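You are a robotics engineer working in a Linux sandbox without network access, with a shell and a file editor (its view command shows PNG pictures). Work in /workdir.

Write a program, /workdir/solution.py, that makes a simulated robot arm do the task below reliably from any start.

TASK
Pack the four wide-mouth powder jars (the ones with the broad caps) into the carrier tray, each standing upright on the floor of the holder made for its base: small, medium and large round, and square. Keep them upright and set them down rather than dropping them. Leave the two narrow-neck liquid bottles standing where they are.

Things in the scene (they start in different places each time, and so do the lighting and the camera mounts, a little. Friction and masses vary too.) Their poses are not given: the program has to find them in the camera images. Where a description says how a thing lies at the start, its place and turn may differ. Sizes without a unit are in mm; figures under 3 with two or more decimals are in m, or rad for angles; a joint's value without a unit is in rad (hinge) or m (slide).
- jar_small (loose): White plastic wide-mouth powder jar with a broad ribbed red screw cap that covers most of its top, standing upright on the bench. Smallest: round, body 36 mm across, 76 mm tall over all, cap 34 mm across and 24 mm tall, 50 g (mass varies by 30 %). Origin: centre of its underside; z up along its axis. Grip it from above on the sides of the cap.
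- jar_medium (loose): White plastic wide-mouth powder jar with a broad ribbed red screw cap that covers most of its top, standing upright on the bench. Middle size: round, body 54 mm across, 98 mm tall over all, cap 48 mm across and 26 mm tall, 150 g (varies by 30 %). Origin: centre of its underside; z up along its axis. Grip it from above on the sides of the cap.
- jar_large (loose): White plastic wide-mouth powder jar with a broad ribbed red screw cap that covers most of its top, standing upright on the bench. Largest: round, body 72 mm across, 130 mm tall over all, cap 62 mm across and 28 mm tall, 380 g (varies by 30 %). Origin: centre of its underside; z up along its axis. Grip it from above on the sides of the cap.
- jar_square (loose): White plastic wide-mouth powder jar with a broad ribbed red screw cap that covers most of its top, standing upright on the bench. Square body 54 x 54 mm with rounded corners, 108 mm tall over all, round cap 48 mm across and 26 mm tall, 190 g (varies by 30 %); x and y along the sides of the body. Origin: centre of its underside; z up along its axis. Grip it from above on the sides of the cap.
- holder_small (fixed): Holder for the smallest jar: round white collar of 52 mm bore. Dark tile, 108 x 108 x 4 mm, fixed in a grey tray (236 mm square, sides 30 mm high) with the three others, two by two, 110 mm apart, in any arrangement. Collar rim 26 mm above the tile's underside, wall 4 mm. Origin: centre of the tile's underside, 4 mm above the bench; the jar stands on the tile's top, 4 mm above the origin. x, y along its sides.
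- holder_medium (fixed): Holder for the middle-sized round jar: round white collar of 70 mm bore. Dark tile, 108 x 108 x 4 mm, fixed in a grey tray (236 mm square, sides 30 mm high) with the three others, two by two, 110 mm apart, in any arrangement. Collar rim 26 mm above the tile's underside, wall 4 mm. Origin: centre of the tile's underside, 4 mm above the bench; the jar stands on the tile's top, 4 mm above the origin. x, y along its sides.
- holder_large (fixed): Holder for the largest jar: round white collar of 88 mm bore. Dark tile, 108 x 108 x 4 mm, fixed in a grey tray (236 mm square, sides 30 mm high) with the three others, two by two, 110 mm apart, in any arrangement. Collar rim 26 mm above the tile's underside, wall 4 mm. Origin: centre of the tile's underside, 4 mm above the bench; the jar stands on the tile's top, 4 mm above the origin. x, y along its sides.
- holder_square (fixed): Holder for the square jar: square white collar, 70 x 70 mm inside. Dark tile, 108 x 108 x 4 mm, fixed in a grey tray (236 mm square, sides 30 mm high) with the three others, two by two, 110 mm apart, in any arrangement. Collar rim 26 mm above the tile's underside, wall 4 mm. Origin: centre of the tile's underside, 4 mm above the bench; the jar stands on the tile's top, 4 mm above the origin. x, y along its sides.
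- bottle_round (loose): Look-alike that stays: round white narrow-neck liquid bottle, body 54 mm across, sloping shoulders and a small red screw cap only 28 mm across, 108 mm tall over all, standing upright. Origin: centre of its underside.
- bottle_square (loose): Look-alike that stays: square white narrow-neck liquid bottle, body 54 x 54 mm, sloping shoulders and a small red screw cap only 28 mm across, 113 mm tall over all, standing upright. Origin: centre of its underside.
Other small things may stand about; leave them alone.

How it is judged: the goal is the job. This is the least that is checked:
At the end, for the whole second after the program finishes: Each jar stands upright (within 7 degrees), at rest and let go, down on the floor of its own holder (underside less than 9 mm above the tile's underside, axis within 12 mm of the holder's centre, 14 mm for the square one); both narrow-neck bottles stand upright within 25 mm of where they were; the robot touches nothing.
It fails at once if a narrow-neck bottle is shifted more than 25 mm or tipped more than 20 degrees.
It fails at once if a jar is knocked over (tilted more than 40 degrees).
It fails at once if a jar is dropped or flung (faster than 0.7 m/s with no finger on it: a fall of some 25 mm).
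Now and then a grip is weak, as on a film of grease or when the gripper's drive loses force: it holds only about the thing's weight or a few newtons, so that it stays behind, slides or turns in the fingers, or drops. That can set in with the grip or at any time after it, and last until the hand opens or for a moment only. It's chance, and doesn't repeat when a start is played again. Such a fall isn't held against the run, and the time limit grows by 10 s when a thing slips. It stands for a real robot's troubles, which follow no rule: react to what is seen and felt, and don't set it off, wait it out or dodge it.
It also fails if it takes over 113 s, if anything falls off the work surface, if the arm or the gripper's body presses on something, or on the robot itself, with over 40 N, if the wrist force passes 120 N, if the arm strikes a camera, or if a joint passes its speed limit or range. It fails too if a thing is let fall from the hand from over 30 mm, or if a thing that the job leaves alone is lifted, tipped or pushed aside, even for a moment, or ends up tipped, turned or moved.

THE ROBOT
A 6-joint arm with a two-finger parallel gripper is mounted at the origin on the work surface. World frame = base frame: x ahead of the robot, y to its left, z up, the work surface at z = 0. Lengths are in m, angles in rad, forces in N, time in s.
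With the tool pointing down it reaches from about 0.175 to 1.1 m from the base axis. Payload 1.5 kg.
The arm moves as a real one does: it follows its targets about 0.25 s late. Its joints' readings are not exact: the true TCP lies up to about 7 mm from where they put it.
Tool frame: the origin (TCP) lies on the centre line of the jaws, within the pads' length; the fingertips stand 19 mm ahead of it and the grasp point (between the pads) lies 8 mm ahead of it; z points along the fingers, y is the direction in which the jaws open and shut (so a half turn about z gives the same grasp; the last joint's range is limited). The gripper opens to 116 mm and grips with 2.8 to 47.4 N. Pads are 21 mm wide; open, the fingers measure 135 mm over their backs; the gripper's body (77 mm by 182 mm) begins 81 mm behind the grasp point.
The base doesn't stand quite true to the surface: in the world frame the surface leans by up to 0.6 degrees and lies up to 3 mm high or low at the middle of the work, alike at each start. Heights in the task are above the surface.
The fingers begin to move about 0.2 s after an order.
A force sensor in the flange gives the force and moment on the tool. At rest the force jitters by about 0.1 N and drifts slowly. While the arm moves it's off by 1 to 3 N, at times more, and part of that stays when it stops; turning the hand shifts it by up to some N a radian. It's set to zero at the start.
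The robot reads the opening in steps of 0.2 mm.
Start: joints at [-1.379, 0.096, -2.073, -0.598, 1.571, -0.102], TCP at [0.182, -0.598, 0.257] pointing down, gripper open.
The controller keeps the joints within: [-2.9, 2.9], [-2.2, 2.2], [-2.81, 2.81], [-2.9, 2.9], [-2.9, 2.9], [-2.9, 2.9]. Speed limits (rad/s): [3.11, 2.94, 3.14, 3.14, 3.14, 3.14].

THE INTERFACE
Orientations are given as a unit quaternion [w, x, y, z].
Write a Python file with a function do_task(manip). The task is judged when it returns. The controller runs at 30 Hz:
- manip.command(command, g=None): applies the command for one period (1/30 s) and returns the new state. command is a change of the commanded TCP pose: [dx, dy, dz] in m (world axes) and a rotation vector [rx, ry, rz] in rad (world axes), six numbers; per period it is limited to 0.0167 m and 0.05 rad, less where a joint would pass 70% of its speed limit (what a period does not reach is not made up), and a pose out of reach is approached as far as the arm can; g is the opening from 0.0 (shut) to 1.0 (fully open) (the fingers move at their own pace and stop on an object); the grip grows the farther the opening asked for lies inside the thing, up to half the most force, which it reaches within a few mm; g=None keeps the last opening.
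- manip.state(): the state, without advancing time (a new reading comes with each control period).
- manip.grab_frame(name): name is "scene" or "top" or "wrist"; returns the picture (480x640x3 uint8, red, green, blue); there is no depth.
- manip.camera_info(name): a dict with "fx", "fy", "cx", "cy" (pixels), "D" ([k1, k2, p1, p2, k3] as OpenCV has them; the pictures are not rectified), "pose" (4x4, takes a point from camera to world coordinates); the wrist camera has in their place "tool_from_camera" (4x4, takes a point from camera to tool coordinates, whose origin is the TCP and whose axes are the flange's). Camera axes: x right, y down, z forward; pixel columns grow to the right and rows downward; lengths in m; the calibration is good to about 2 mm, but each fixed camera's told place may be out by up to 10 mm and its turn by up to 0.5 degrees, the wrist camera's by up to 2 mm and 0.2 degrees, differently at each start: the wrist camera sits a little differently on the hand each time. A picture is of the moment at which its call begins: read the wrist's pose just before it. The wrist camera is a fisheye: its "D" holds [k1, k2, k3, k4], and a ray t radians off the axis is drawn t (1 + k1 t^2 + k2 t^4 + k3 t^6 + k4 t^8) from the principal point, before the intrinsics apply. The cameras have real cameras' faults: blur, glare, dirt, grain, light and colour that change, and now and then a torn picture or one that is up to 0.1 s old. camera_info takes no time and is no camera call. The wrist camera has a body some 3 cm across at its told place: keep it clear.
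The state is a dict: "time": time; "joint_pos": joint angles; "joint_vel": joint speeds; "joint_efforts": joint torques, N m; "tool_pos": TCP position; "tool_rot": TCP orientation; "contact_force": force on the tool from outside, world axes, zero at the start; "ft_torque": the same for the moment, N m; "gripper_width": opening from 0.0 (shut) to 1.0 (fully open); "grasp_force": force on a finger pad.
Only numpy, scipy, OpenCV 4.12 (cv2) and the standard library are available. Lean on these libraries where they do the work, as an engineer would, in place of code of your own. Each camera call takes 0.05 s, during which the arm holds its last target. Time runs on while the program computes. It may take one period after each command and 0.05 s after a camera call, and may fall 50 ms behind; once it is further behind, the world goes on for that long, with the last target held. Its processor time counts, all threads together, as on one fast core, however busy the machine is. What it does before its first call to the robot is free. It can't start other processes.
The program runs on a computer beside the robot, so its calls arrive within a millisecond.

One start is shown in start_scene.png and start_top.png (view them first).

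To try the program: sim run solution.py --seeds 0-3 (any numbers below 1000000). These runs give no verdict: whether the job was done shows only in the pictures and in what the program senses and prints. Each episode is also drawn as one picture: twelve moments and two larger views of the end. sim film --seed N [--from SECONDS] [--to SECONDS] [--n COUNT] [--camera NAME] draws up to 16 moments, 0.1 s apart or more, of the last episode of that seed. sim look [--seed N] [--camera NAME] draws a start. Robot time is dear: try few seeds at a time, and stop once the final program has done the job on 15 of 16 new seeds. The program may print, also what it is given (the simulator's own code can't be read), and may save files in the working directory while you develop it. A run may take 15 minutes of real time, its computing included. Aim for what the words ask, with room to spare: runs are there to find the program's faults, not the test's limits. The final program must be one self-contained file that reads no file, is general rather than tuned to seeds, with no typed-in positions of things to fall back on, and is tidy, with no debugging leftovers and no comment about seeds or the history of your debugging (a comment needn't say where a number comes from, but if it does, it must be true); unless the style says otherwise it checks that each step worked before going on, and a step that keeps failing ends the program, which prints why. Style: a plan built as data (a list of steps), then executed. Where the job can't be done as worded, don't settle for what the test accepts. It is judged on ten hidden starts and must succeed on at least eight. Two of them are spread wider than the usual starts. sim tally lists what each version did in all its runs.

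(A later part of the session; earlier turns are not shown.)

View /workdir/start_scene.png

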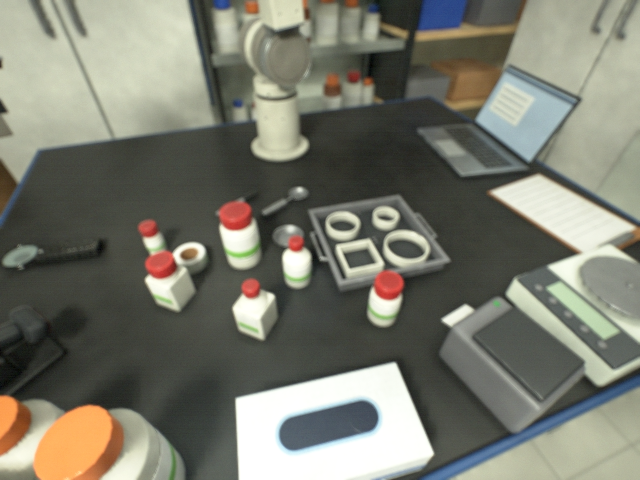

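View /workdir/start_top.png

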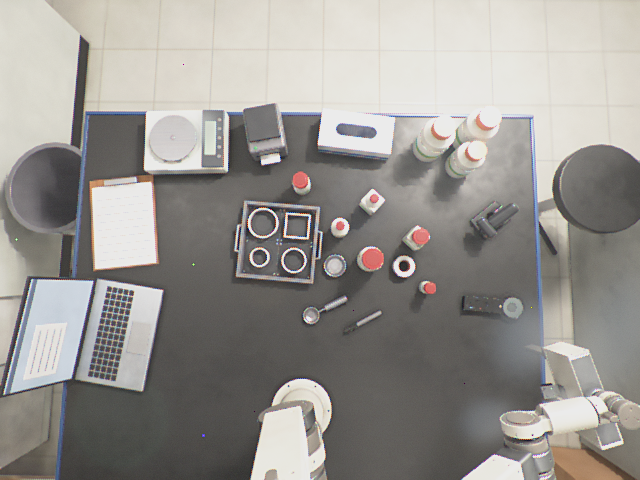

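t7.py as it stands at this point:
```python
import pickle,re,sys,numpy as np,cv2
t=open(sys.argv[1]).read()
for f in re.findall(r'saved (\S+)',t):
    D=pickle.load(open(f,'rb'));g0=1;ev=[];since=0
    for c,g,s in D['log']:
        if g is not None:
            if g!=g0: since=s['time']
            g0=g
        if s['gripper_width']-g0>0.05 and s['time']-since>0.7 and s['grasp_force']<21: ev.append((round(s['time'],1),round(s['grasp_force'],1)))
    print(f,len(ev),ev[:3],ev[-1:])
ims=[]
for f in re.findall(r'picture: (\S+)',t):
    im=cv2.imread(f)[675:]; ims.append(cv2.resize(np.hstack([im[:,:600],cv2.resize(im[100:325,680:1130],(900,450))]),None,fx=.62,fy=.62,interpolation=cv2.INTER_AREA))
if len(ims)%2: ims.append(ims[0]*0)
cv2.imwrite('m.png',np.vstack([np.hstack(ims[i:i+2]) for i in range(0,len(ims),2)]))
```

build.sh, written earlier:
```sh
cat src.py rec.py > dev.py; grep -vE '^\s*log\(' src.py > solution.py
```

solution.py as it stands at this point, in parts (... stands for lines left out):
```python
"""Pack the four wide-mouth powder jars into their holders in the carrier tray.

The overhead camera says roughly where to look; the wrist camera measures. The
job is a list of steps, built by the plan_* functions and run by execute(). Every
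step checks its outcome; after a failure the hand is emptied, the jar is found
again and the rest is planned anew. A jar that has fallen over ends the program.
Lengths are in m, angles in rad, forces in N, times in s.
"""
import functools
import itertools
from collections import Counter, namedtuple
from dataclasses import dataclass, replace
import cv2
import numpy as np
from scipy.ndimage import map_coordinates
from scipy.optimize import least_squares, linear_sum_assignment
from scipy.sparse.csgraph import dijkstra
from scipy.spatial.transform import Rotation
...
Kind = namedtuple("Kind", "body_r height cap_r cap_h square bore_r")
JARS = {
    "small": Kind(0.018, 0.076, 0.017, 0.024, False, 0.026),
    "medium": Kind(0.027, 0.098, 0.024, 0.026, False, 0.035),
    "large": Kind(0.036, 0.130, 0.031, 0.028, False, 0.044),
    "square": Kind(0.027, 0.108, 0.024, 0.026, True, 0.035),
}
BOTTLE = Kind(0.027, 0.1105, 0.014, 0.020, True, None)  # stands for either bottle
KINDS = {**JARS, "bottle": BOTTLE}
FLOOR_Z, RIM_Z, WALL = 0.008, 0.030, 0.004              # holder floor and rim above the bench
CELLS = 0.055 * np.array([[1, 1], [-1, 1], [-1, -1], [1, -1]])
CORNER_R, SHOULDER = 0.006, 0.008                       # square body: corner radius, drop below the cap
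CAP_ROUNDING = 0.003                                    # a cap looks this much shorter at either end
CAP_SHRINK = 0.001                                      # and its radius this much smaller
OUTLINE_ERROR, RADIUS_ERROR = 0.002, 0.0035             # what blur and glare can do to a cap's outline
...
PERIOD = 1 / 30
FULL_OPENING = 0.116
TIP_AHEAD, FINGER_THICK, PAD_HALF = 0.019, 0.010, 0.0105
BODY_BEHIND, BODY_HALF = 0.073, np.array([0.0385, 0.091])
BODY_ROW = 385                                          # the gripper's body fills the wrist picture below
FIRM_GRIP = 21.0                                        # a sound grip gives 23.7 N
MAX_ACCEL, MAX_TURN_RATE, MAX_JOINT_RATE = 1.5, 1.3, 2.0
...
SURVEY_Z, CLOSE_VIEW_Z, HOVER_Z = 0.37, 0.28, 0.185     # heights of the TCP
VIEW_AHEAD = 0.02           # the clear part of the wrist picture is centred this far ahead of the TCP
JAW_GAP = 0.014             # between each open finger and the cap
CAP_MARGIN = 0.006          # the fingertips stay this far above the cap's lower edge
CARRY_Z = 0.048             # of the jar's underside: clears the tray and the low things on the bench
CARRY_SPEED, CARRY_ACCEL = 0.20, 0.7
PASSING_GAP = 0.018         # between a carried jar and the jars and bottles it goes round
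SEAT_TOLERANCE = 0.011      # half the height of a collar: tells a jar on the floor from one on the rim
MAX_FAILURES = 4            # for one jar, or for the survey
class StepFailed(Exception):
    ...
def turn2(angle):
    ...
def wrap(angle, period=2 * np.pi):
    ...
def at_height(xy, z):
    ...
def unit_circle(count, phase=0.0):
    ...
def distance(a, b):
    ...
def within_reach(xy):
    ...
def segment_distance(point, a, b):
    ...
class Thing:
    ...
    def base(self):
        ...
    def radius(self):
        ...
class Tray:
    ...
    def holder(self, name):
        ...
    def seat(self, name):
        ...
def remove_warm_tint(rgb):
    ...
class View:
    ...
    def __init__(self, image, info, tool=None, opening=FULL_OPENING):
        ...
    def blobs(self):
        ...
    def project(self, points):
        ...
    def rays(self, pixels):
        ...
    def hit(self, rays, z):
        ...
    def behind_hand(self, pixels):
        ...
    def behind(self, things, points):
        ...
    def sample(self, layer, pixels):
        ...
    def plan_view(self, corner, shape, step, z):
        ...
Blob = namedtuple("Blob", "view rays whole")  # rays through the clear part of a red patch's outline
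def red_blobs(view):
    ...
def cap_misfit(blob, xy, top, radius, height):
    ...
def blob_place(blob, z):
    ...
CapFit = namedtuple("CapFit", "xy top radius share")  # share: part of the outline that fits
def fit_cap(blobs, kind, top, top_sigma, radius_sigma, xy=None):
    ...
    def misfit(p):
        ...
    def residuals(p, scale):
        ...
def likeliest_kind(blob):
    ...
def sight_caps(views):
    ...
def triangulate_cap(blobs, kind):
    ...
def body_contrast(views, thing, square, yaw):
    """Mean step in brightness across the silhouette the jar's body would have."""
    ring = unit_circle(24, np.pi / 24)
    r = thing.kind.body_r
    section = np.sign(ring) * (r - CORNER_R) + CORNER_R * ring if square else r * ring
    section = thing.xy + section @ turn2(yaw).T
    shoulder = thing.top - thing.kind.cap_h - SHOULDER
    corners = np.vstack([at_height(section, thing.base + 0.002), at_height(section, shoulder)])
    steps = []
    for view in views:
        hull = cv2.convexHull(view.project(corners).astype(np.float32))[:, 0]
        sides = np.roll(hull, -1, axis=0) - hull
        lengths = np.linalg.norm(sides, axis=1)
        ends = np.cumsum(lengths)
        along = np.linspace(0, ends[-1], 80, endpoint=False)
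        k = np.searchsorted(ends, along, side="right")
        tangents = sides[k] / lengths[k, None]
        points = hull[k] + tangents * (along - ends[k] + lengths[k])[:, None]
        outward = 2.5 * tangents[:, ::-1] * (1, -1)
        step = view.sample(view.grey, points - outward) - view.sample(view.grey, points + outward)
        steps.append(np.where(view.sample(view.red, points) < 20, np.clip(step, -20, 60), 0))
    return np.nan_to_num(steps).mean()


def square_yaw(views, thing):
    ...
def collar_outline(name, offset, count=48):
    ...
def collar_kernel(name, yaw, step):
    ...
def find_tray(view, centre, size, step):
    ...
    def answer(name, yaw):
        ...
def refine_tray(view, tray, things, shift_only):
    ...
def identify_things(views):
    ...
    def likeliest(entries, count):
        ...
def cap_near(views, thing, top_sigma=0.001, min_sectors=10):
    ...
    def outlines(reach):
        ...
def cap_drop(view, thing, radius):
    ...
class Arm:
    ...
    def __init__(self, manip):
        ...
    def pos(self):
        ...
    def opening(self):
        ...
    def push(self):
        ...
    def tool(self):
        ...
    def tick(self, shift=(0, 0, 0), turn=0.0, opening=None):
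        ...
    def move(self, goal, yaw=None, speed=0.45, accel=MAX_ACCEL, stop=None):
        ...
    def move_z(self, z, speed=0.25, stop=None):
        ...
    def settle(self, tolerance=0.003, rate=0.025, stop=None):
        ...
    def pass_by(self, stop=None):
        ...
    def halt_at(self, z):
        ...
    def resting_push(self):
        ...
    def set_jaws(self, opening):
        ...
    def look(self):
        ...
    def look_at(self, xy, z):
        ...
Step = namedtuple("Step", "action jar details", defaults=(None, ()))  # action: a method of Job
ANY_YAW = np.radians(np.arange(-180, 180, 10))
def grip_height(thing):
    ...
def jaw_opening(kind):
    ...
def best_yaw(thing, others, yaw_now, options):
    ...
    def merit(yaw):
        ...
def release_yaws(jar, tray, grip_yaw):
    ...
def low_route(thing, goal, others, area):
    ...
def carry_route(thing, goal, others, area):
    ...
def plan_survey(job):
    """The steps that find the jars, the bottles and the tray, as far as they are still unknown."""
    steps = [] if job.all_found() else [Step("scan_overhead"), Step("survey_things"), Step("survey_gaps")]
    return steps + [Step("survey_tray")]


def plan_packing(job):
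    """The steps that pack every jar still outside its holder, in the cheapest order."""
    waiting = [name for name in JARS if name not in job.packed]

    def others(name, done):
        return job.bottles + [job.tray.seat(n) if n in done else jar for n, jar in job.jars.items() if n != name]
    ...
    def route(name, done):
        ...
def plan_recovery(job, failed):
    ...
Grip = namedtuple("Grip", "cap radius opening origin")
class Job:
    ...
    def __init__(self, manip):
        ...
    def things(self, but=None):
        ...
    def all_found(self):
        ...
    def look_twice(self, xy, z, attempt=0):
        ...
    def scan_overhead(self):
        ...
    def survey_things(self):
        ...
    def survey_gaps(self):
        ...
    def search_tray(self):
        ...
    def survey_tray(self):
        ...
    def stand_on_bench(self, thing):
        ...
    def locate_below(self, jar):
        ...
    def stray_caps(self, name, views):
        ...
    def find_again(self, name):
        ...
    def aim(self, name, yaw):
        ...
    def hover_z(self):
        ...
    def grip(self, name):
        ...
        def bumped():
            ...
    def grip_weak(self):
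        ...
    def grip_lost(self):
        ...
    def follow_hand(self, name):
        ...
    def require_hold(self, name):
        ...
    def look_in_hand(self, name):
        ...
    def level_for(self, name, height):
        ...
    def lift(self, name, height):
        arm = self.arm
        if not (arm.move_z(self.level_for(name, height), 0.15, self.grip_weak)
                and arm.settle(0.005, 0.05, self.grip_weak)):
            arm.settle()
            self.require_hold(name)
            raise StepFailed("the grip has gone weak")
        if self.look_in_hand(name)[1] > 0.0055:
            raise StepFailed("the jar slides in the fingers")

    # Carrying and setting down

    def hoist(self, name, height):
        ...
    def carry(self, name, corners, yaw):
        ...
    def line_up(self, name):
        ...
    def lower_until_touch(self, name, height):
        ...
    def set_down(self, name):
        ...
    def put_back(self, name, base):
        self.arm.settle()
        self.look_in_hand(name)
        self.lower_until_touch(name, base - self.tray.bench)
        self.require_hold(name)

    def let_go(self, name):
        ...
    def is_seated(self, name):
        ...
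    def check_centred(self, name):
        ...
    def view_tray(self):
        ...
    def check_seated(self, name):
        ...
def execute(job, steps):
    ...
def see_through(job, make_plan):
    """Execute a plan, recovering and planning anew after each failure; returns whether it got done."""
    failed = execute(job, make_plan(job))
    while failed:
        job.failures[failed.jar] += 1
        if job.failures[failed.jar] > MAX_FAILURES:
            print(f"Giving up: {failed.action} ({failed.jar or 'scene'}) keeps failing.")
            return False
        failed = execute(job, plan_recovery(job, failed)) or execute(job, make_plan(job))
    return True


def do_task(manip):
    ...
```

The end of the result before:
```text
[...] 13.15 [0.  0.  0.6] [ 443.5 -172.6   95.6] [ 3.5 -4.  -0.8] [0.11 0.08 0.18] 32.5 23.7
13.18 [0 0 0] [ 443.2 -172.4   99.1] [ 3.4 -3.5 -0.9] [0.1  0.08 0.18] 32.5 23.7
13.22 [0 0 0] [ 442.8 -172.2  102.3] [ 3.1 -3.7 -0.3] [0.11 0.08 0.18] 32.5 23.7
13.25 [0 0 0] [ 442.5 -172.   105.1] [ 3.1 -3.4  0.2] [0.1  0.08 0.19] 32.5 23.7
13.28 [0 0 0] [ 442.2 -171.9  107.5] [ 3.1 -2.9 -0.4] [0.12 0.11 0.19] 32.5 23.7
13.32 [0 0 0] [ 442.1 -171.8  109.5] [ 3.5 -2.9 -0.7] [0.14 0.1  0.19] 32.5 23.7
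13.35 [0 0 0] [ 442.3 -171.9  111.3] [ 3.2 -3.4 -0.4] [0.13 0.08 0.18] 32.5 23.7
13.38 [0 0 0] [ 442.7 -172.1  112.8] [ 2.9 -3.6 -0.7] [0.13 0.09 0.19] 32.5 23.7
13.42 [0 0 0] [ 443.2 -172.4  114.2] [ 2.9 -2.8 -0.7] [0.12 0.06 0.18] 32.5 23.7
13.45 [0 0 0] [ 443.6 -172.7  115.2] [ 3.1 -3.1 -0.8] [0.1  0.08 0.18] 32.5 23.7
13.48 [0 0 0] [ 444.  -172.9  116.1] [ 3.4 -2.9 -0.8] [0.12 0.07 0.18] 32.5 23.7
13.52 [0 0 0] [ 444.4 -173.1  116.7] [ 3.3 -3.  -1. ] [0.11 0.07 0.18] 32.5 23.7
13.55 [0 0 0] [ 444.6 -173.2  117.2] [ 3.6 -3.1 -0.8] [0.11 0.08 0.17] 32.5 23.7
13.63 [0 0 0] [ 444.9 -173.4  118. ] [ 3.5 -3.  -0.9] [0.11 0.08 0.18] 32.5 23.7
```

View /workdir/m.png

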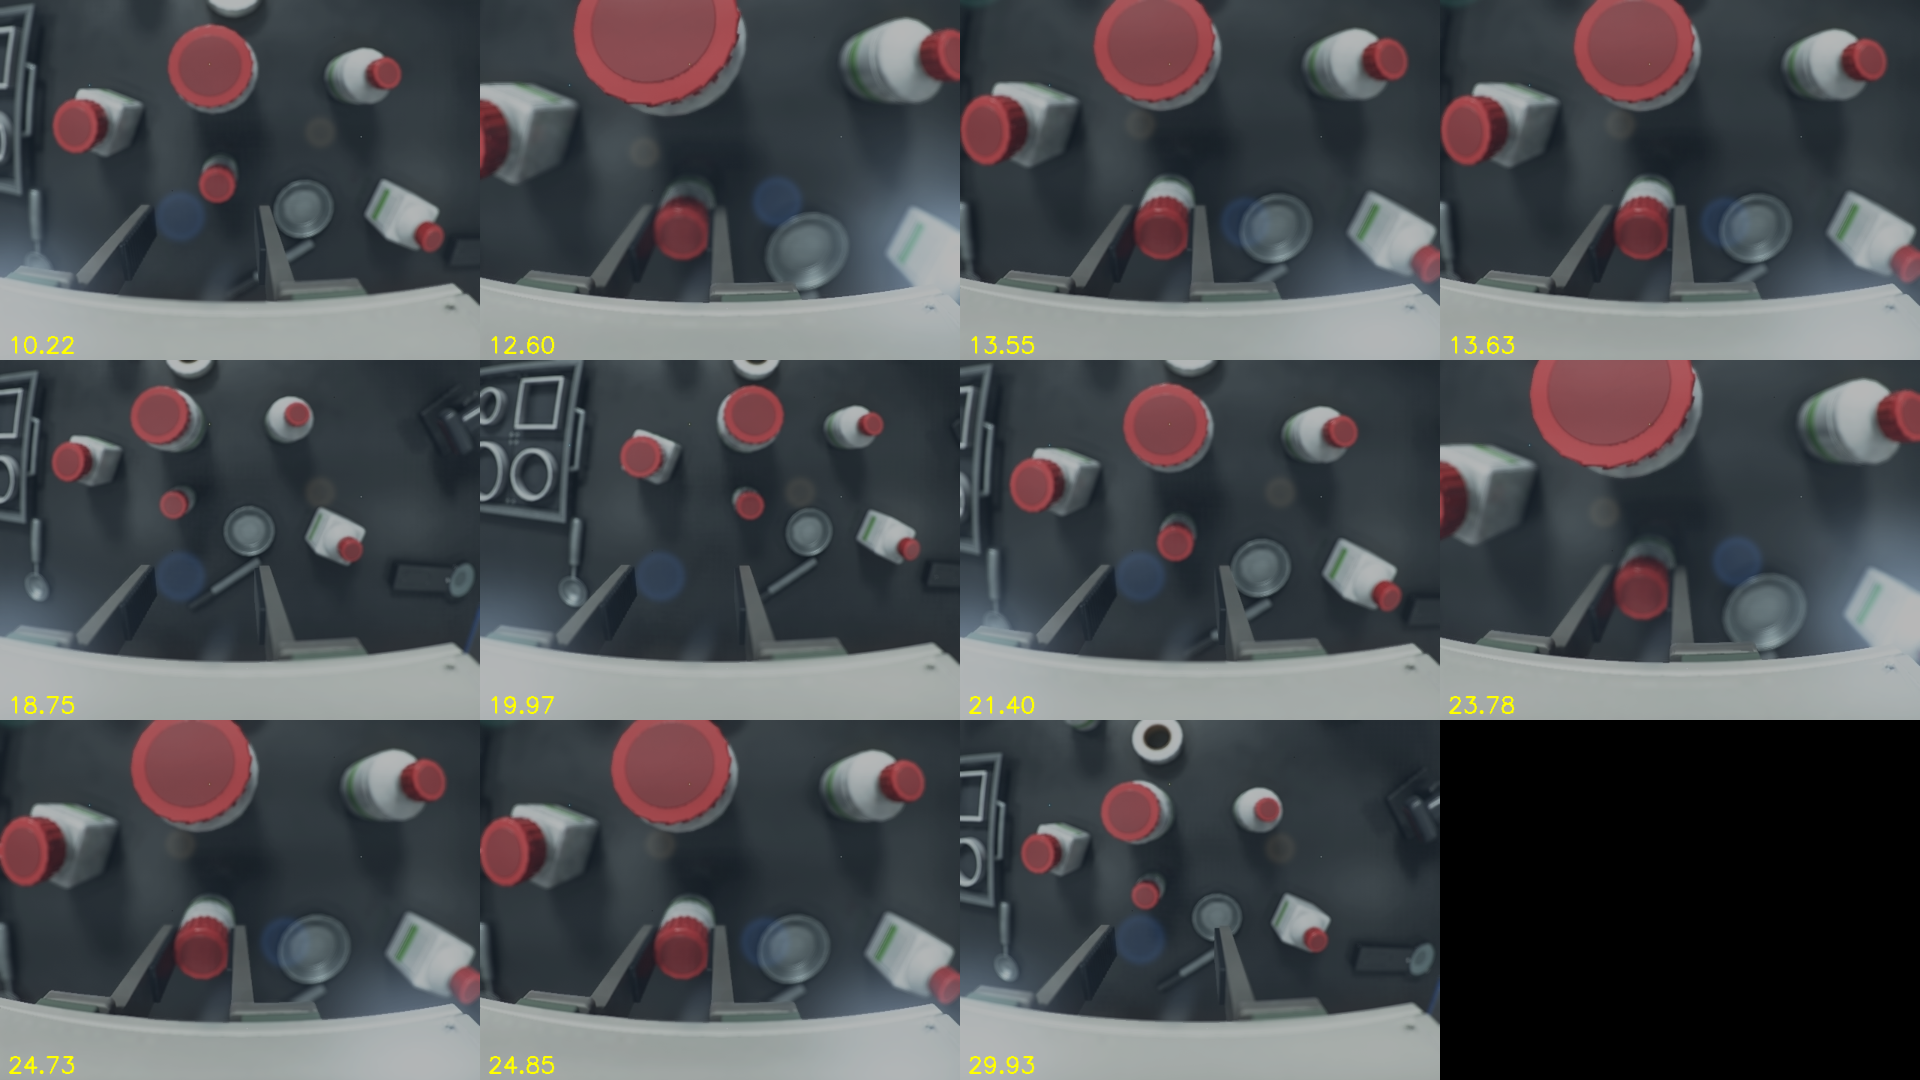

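```bash
cd /workdir; python3 - <<'E'
s=open('src.py').read()
def rep(x,y):
    global s
    assert s.count(x)==1,(s.count(x),x)
    s=s.replace(x,y)
rep('''    log('drop', drops[support.argmax()], support.max())
    return drops[support.argmax()] if support.max() > 15 else 0.0
''','''    # A shadow can shift one edge; only a slide takes the whole outline away from where it was.
    unmoved = support[np.abs(drops) < 0.0015].max()
    log('drop', drops[support.argmax()], support.max(), unmoved)
    return drops[support.argmax()] if support.max() > max(15, 3 * unmoved) else 0.0
''')
rep('''        if self.look_in_hand(name)[1] > 0.0055:
            raise StepFailed("the jar slides in the fingers")
''','''        if self.look_in_hand(name)[1] > 0.0055:
            if not self.failures[name]:
                raise StepFailed("the jar slides in the fingers")
            self.hoist(name, height)  # gripped anew already and firm now: make up the lost height
''')
rep('''    steps = []
    if job.held and not job.grip_lost():
        jar, spot = job.follow_hand(name), job.held.origin
        if distance(jar.xy, spot.xy) > 0.01 or failed.action == "set_down":
            spot = job.homes[name]
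            height, corners, _ = carry_route(jar, spot.xy, job.things(but=name), job.area)
            yaw = best_yaw(spot, job.things(but=name), job.arm.yaw, release_yaws(jar, job.tray, job.arm.yaw))
            steps += [Step("hoist", name, (height,)), Step("carry", name, (corners, yaw))]
        steps += [Step("put_back", name, (spot.base,))]
    return steps + [Step("let_go", name), Step("find_again", name)]
''','''    if job.held is None or job.grip_lost():
        return [Step("let_go", name), Step("find_again", name)]
    steps, jar, spot = [], job.follow_hand(name), job.held.origin
    if distance(jar.xy, spot.xy) > 0.01 or failed.action == "set_down":
        spot = job.homes[name]
        height, corners, _ = carry_route(jar, spot.xy, job.things(but=name), job.area)
        yaw = best_yaw(spot, job.things(but=name), job.arm.yaw, release_yaws(jar, job.tray, job.arm.yaw))
        steps = [Step("hoist", name, (height,)), Step("carry", name, (corners, yaw))]
    return steps + [Step("put_back", name, (spot.base,)), Step("let_go", name)]
''')
rep('''        self.lower_until_touch(name, base - self.tray.bench)
        self.require_hold(name)
''','''        self.lower_until_touch(name, base - self.tray.bench)
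        self.require_hold(name)
        self.jars[name].top = base + self.jars[name].kind.height
''')
rep('''        if job.failures[failed.jar] > MAX_FAILURES:
''','''        failed_recovery = execute(job, plan_recovery(job, failed))
        if job.failures[failed.jar] > MAX_FAILURES:
''')
rep("failed = execute(job, plan_recovery(job, failed)) or","failed = failed_recovery or")
rep("the hand is emptied, the jar is found\nagain and the rest is planned anew. A jar that has fallen over ends the program.","the jar is put back, or looked for if it\nwas lost, and the rest is planned anew. A jar that has fallen over ends the program.")
open('src.py','w').write(s)
open('injD.py','w').write(s+'''
_g=Job.grip; C=Counter()
def g(self,name):
    _g(self,name); C['g']+=1
    if C['g'] in (2,3): self.held.cap[2]-=0.008
Job.grip=g
'''+open('rec.py').read())
E
sh build.sh; sim run injD.py --seeds 604 > o10.txt; grep -E "^seed|peaks|failed|Giving|All four|>> (aim|lift|put)|seat |rror|drop|touch" o10.txt | cut -c1-150
```

```text
seed 604: ran (68.08 s, 0.68 s of it while the program computed)
  peaks (forces smoothed over 0.04 s; joint_speed as a share of its limit): {'wrist_N': 12.8, 'joint_speed': 0.37}
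    >> aim small (0.0,) 8.21
    >> lift small (0.048,) 12.63
    drop 0.000999999999999987 16.999377150738418 16.999377150738418
    drop 0.000999999999999987 16.26655769350336 16.26655769350336
    touch 0.0006823175663656644 5.176104223945411
    drop -1.214306433183765e-17 18.323847035952173 18.323847035952173
    seat small [ 0.0012 -0.0021] 0.0
    >> aim large (0.0,) 21.77
    >> lift large (0.048,) 25.93
    drop 0.007999999999999981 35.83535108632623 6.713903687907764
    26.8 s: lift (large) failed: the jar slides in the fingers
    >> put_back large (-0.006258818883726799,) 26.78
    drop -1.214306433183765e-17 35.56736017510812 35.56736017510812
    touch -1.56379531755374e-05 12.19280098930502
    >> aim large (0.0,) 30.02
    >> lift large (0.048,) 32.57
    drop 0.007999999999999981 35.31896470705521 6.513902962506806
    drop -1.214306433183765e-17 34.54765364539774 34.54765364539774
    touch 7.58203833183535e-05 5.7128039778748105
    drop -1.214306433183765e-17 35.41475001192923 35.41475001192923
    seat large [ 0.0008 -0.0009] 0.0
    >> aim medium (0.0,) 41.77
    >> lift medium (0.048,) 45.9
    drop -1.214306433183765e-17 31.495437757485885 31.495437757485885
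    drop -1.214306433183765e-17 29.868630451239458 29.868630451239458
    touch -0.00020105354463402503 9.887519788814885
    drop -1.214306433183765e-17 32.49723349306798 32.49723349306798
    seat medium [0.0027 0.0006] 0.0
    >> aim square (0.5235987755982988,) 53.3
    >> lift square (0.048,) 57.1
    drop -1.214306433183765e-17 32.59519518345596 32.59519518345596
    drop 0.000999999999999987 27.559109404714498 27.559109404714498
    touch 0.0005409874224810429 7.436540266728768
    drop -1.214306433183765e-17 23.365116502482486 23.365116502482486
    seat square [0.0017 0.0022] 0.0
    seat small [ 0.0023 -0.0026] -0.0007994491097600837
    seat medium [0.0036 0.0001] -0.00010583454282546423
    seat large [ 0.0019 -0.001 ] -0.002981475375199577
    seat square [0.0024 0.0002] 0.0014458674609117012
    All four jars stand in their holders.
seed 604 drawn, picture: /workdir/pics/film_55_604.png
```

```bash
cd /workdir; md5sum solution.py; sim run solution.py --seeds 700-707 > f3.txt; grep -vE "drawn|printed" f3.txt | sed 's/(forces.*limit)//' | cut -c1-170; python3 t7.py f3.txt
```

View /workdir/m.png

```text
5d402dac38b50fa650835b772202481b  solution.py
seed 700: ran (62.71 s, 0.57 s of it while the program computed)
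  peaks : {'wrist_N': 11.82, 'joint_speed': 0.5}
    All four jars stand in their holders.
seed 701: ran (69.4 s, 0.7 s of it while the program computed)
  peaks : {'wrist_N': 14.8, 'joint_speed': 0.37}
    13.4 s: lift (large) failed: the jar has left the fingers
    All four jars stand in their holders.
seed 702: ran (66.57 s, 0.63 s of it while the program computed)
  peaks : {'wrist_N': 15.93, 'joint_speed': 0.57}
    All four jars stand in their holders.
seed 703: ran (76.34 s, 0.96 s of it while the program computed)
  peaks : {'wrist_N': 13.45, 'joint_speed': 0.32}
    58.1 s: lift (square) failed: the grip has gone weak
    All four jars stand in their holders.
seed 704: ran (67.71 s, 0.57 s of it while the program computed)
  peaks : {'wrist_N': 12.84, 'joint_speed': 0.57}
    All four jars stand in their holders.
seed 705: ran (67.88 s, 0.62 s of it while the program computed)
  peaks : {'wrist_N': 19.42, 'joint_speed': 0.39}
    All four jars stand in their holders.
seed 706: ran (63.72 s, 0.65 s of it while the program computed)
  peaks : {'wrist_N': 13.19, 'joint_speed': 0.4}
    All four jars stand in their holders.
seed 707: ran (70.98 s, 0.6 s of it while the program computed)
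  peaks : {'wrist_N': 14.44, 'joint_speed': 0.28}
    12.9 s: lift (small) failed: the grip has gone weak
    All four jars stand in their holders.
8 run
```

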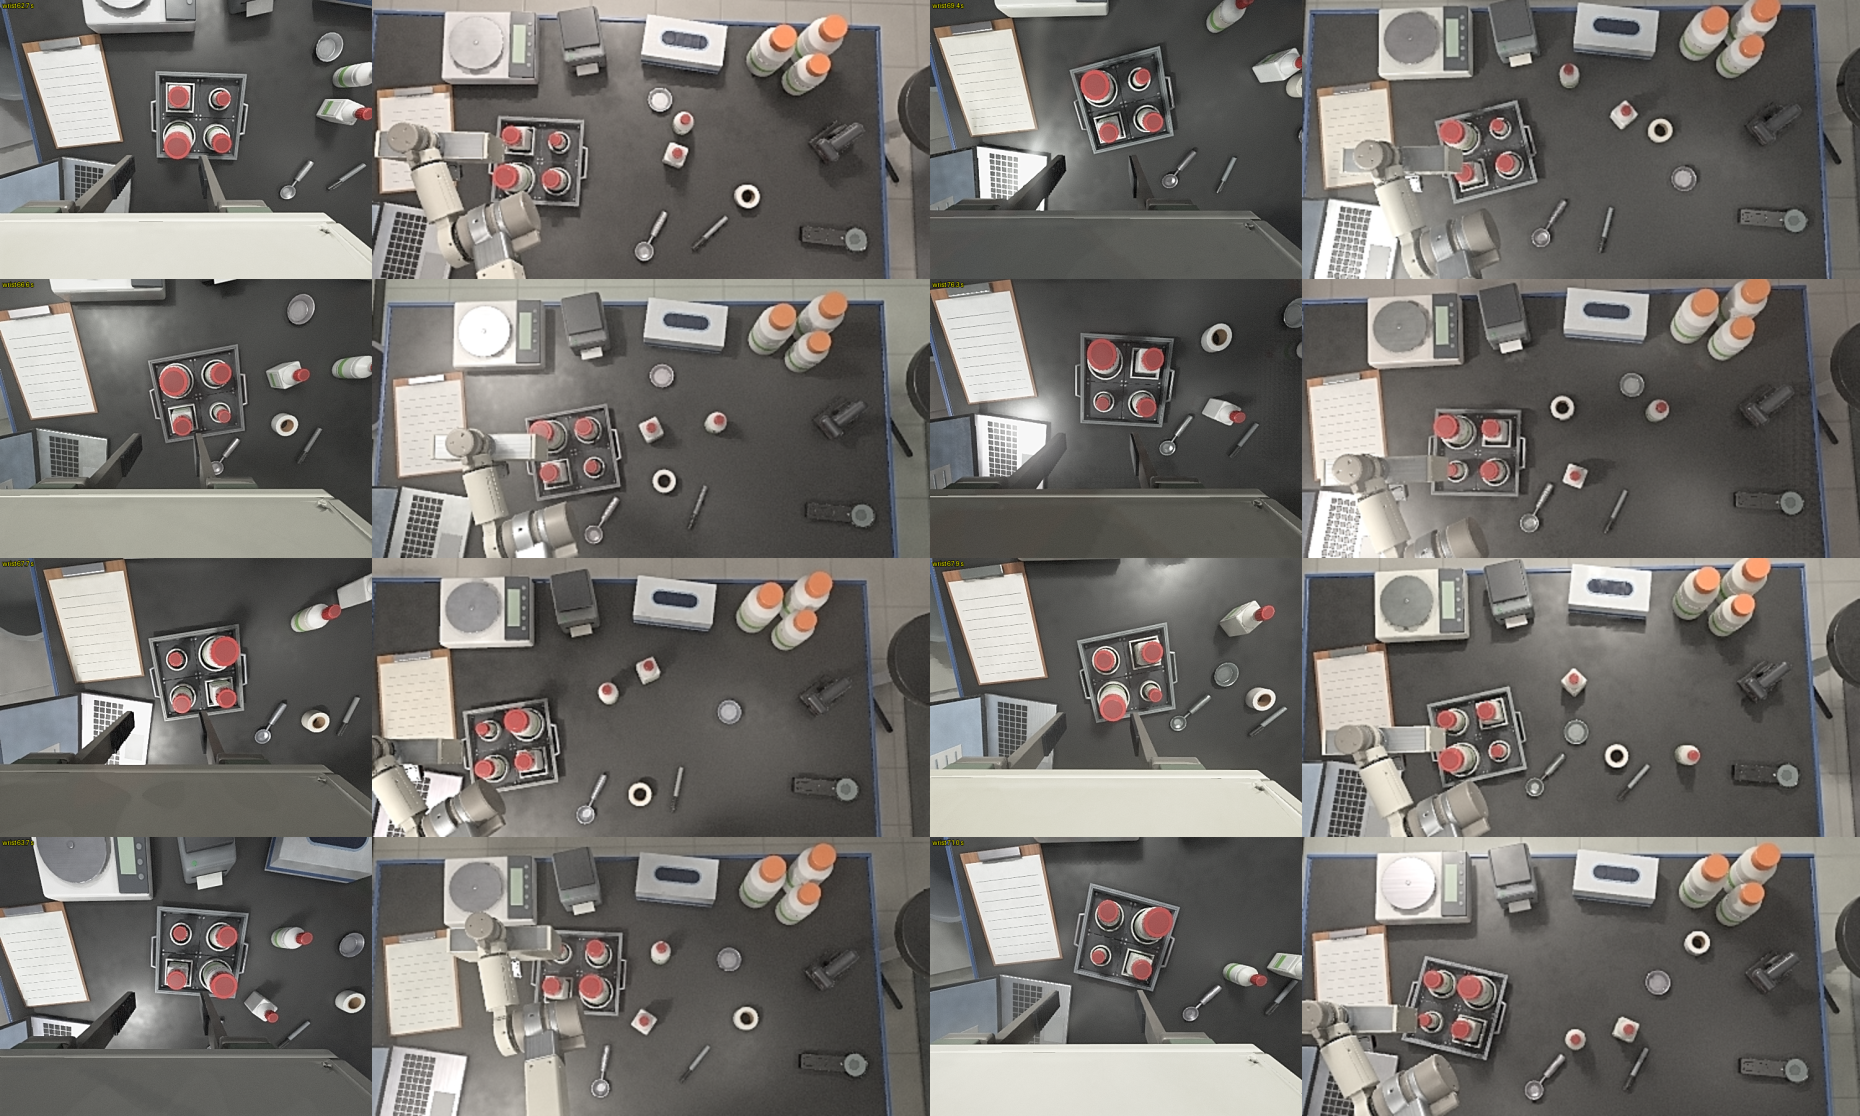

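```bash
cd /workdir; sim run solution.py --seeds 708-715 > f4.txt; grep -vE "drawn|printed" f4.txt | sed 's/(forces.*limit)//' | cut -c1-170; python3 t7.py f4.txt
```

View /workdir/m.png

```text
seed 708: ran (78.55 s, 0.58 s of it while the program computed)
  peaks : {'wrist_N': 15.44, 'joint_speed': 0.29}
    12.5 s: lift (large) failed: the grip has gone weak
    42.8 s: lift (small) failed: the grip has gone weak
    All four jars stand in their holders.
seed 709: ran (66.93 s, 0.57 s of it while the program computed)
  peaks : {'wrist_N': 16.31, 'joint_speed': 0.37}
    All four jars stand in their holders.
seed 710: ran (74.28 s, 0.53 s of it while the program computed)
  peaks : {'wrist_N': 12.69, 'joint_speed': 0.37}
    13.3 s: lift (small) failed: the grip has gone weak
    All four jars stand in their holders.
seed 711: ran (71.28 s, 0.57 s of it while the program computed)
  peaks : {'wrist_N': 13.05, 'joint_speed': 0.31}
    All four jars stand in their holders.
seed 712: ran (66.44 s, 0.61 s of it while the program computed)
  peaks : {'wrist_N': 16.33, 'joint_speed': 0.35}
    All four jars stand in their holders.
seed 713: ran (64.15 s, 0.62 s of it while the program computed)
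  peaks : {'wrist_N': 12.54, 'joint_speed': 0.39}
    All four jars stand in their holders.
seed 714: ran (60.95 s, 0.65 s of it while the program computed)
  peaks : {'wrist_N': 16.25, 'joint_speed': 0.4}
    All four jars stand in their holders.
seed 715: ran (63.68 s, 0.57 s of it while the program computed)
  peaks : {'wrist_N': 13.82, 'joint_speed': 0.37}
    All four jars stand in their holders.
8 run
```

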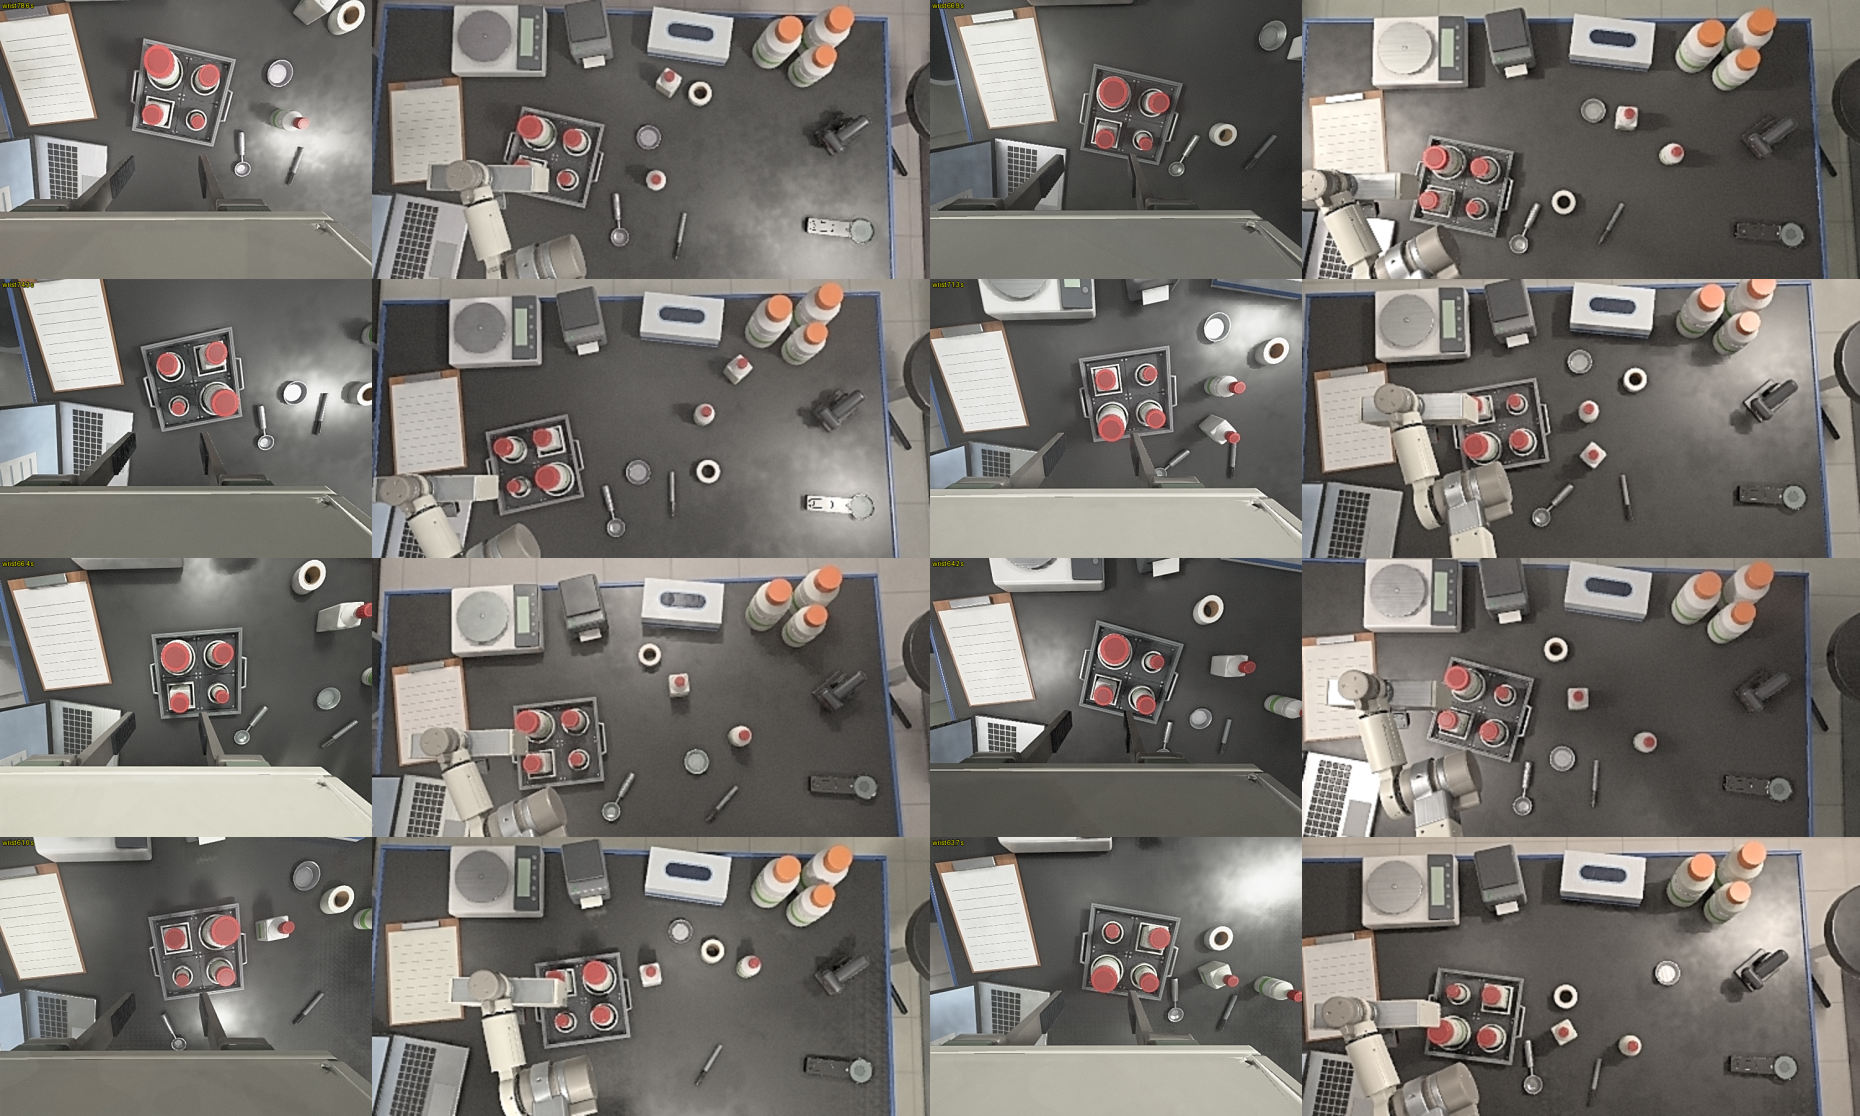

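```bash
cd /workdir; for s in $(seq 700 715); do sim film --seed $s --n 2 --camera top; done | awk '{print $2}' > fl.txt; python3 - <<'E'
import cv2,numpy as np
T=[]
for f in open('fl.txt').read().split():
    im=cv2.imread(f,0);h,w=im.shape;tw=h*4//3
    a,b=im[:,:tw],im[:,tw:2*tw]
    o=np.dstack([b,b,a])[int(h*.2):int(h*.72),int(tw*.35):int(tw*.85)]
    T.append(cv2.resize(o,(460,360),interpolation=cv2.INTER_CUBIC))
print(im.shape)
cv2.imwrite('m.png',np.vstack([np.hstack(T[i:i+4]) for i in range(0,16,4)]))
E
md5sum solution.py; grep -nE "\blog\(|seed|pickle|open\(" solution.py; awk 'length>120' solution.py; wc -l solution.py; sim tally | tail -30
```

View /workdir/m.png

```text
(450, 1200)
5d402dac38b50fa650835b772202481b  solution.py
286:    kind, xy, radius, length = min(places, key=lambda p: abs(np.log(p[2] / p[0].cap_r + 1e-9)))
1051 solution.py
versions 1-6: 21 runs
version 7, dev.py: 8 runs, on seeds 100-107; peak wrist force 18 N, highest fall 0 mm, largest shift of a thing to be left alone 0 mm
version 8, injA.py: 1 runs, on seeds 103; peak wrist force 34 N, highest fall 0 mm, largest shift of a thing to be left alone 0 mm
version 9, injB.py: 1 runs, on seeds 104; peak wrist force 1 N, highest fall 36 mm, largest shift of a thing to be left alone 1 mm
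version 10, injB.py: 2 runs, on seeds 104,107; peak wrist force 18 N, highest fall 30 mm, largest shift of a thing to be left alone 3 mm
version 11, injC.py: 1 runs, on seeds 107; peak wrist force 11 N, highest fall 30 mm, largest shift of a thing to be left alone 0 mm
version 12, solution.py: 8 runs, on seeds 500-507; peak wrist force 16 N, highest fall 0 mm, largest shift of a thing to be left alone 0 mm
version 13, dev0.py: 1 runs, on seeds 506; peak wrist force 1 N, highest fall 0 mm, largest shift of a thing to be left alone 0 mm
version 14, dev.py: 1 runs, on seeds 506; peak wrist force 14 N, highest fall 0 mm, largest shift of a thing to be left alone 0 mm
version 15, solution.py: 8 runs, on seeds 600-607; peak wrist force 17 N, highest fall 0 mm, largest shift of a thing to be left alone 0 mm
version 16, dev0.py: 2 runs, on seeds 604-605; peak wrist force 15 N, highest fall 0 mm, largest shift of a thing to be left alone 0 mm
version 17, injD.py: 1 runs, on seeds 604; peak wrist force 13 N, highest fall 0 mm, largest shift of a thing to be left alone 0 mm
version 18, solution.py as it stands: 16 runs, on seeds 700-715; peak wrist force 19 N, highest fall 0 mm, largest shift of a thing to be left alone 0 mm
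```

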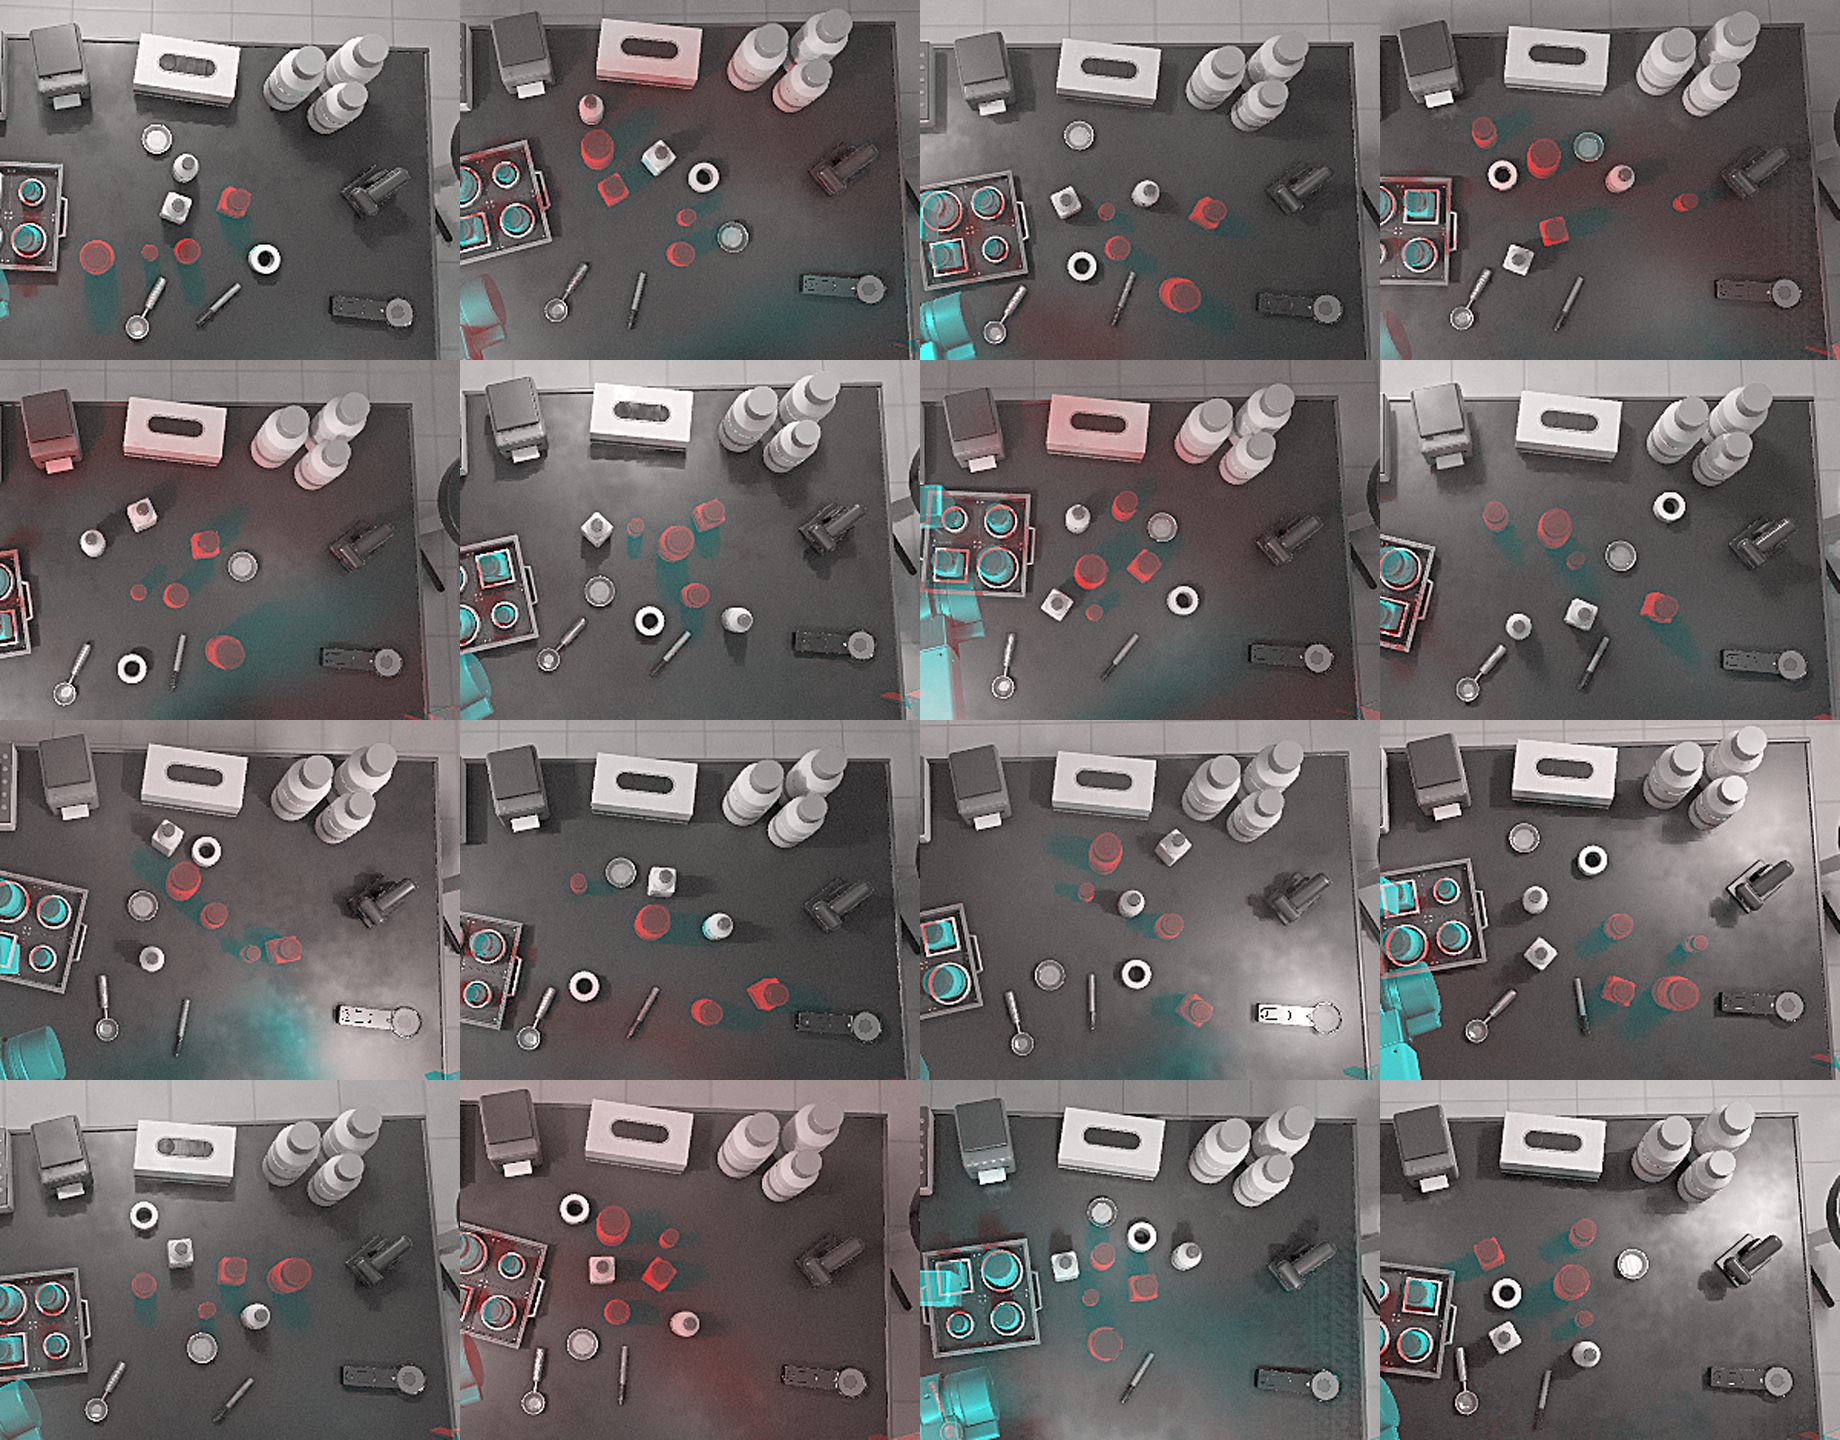

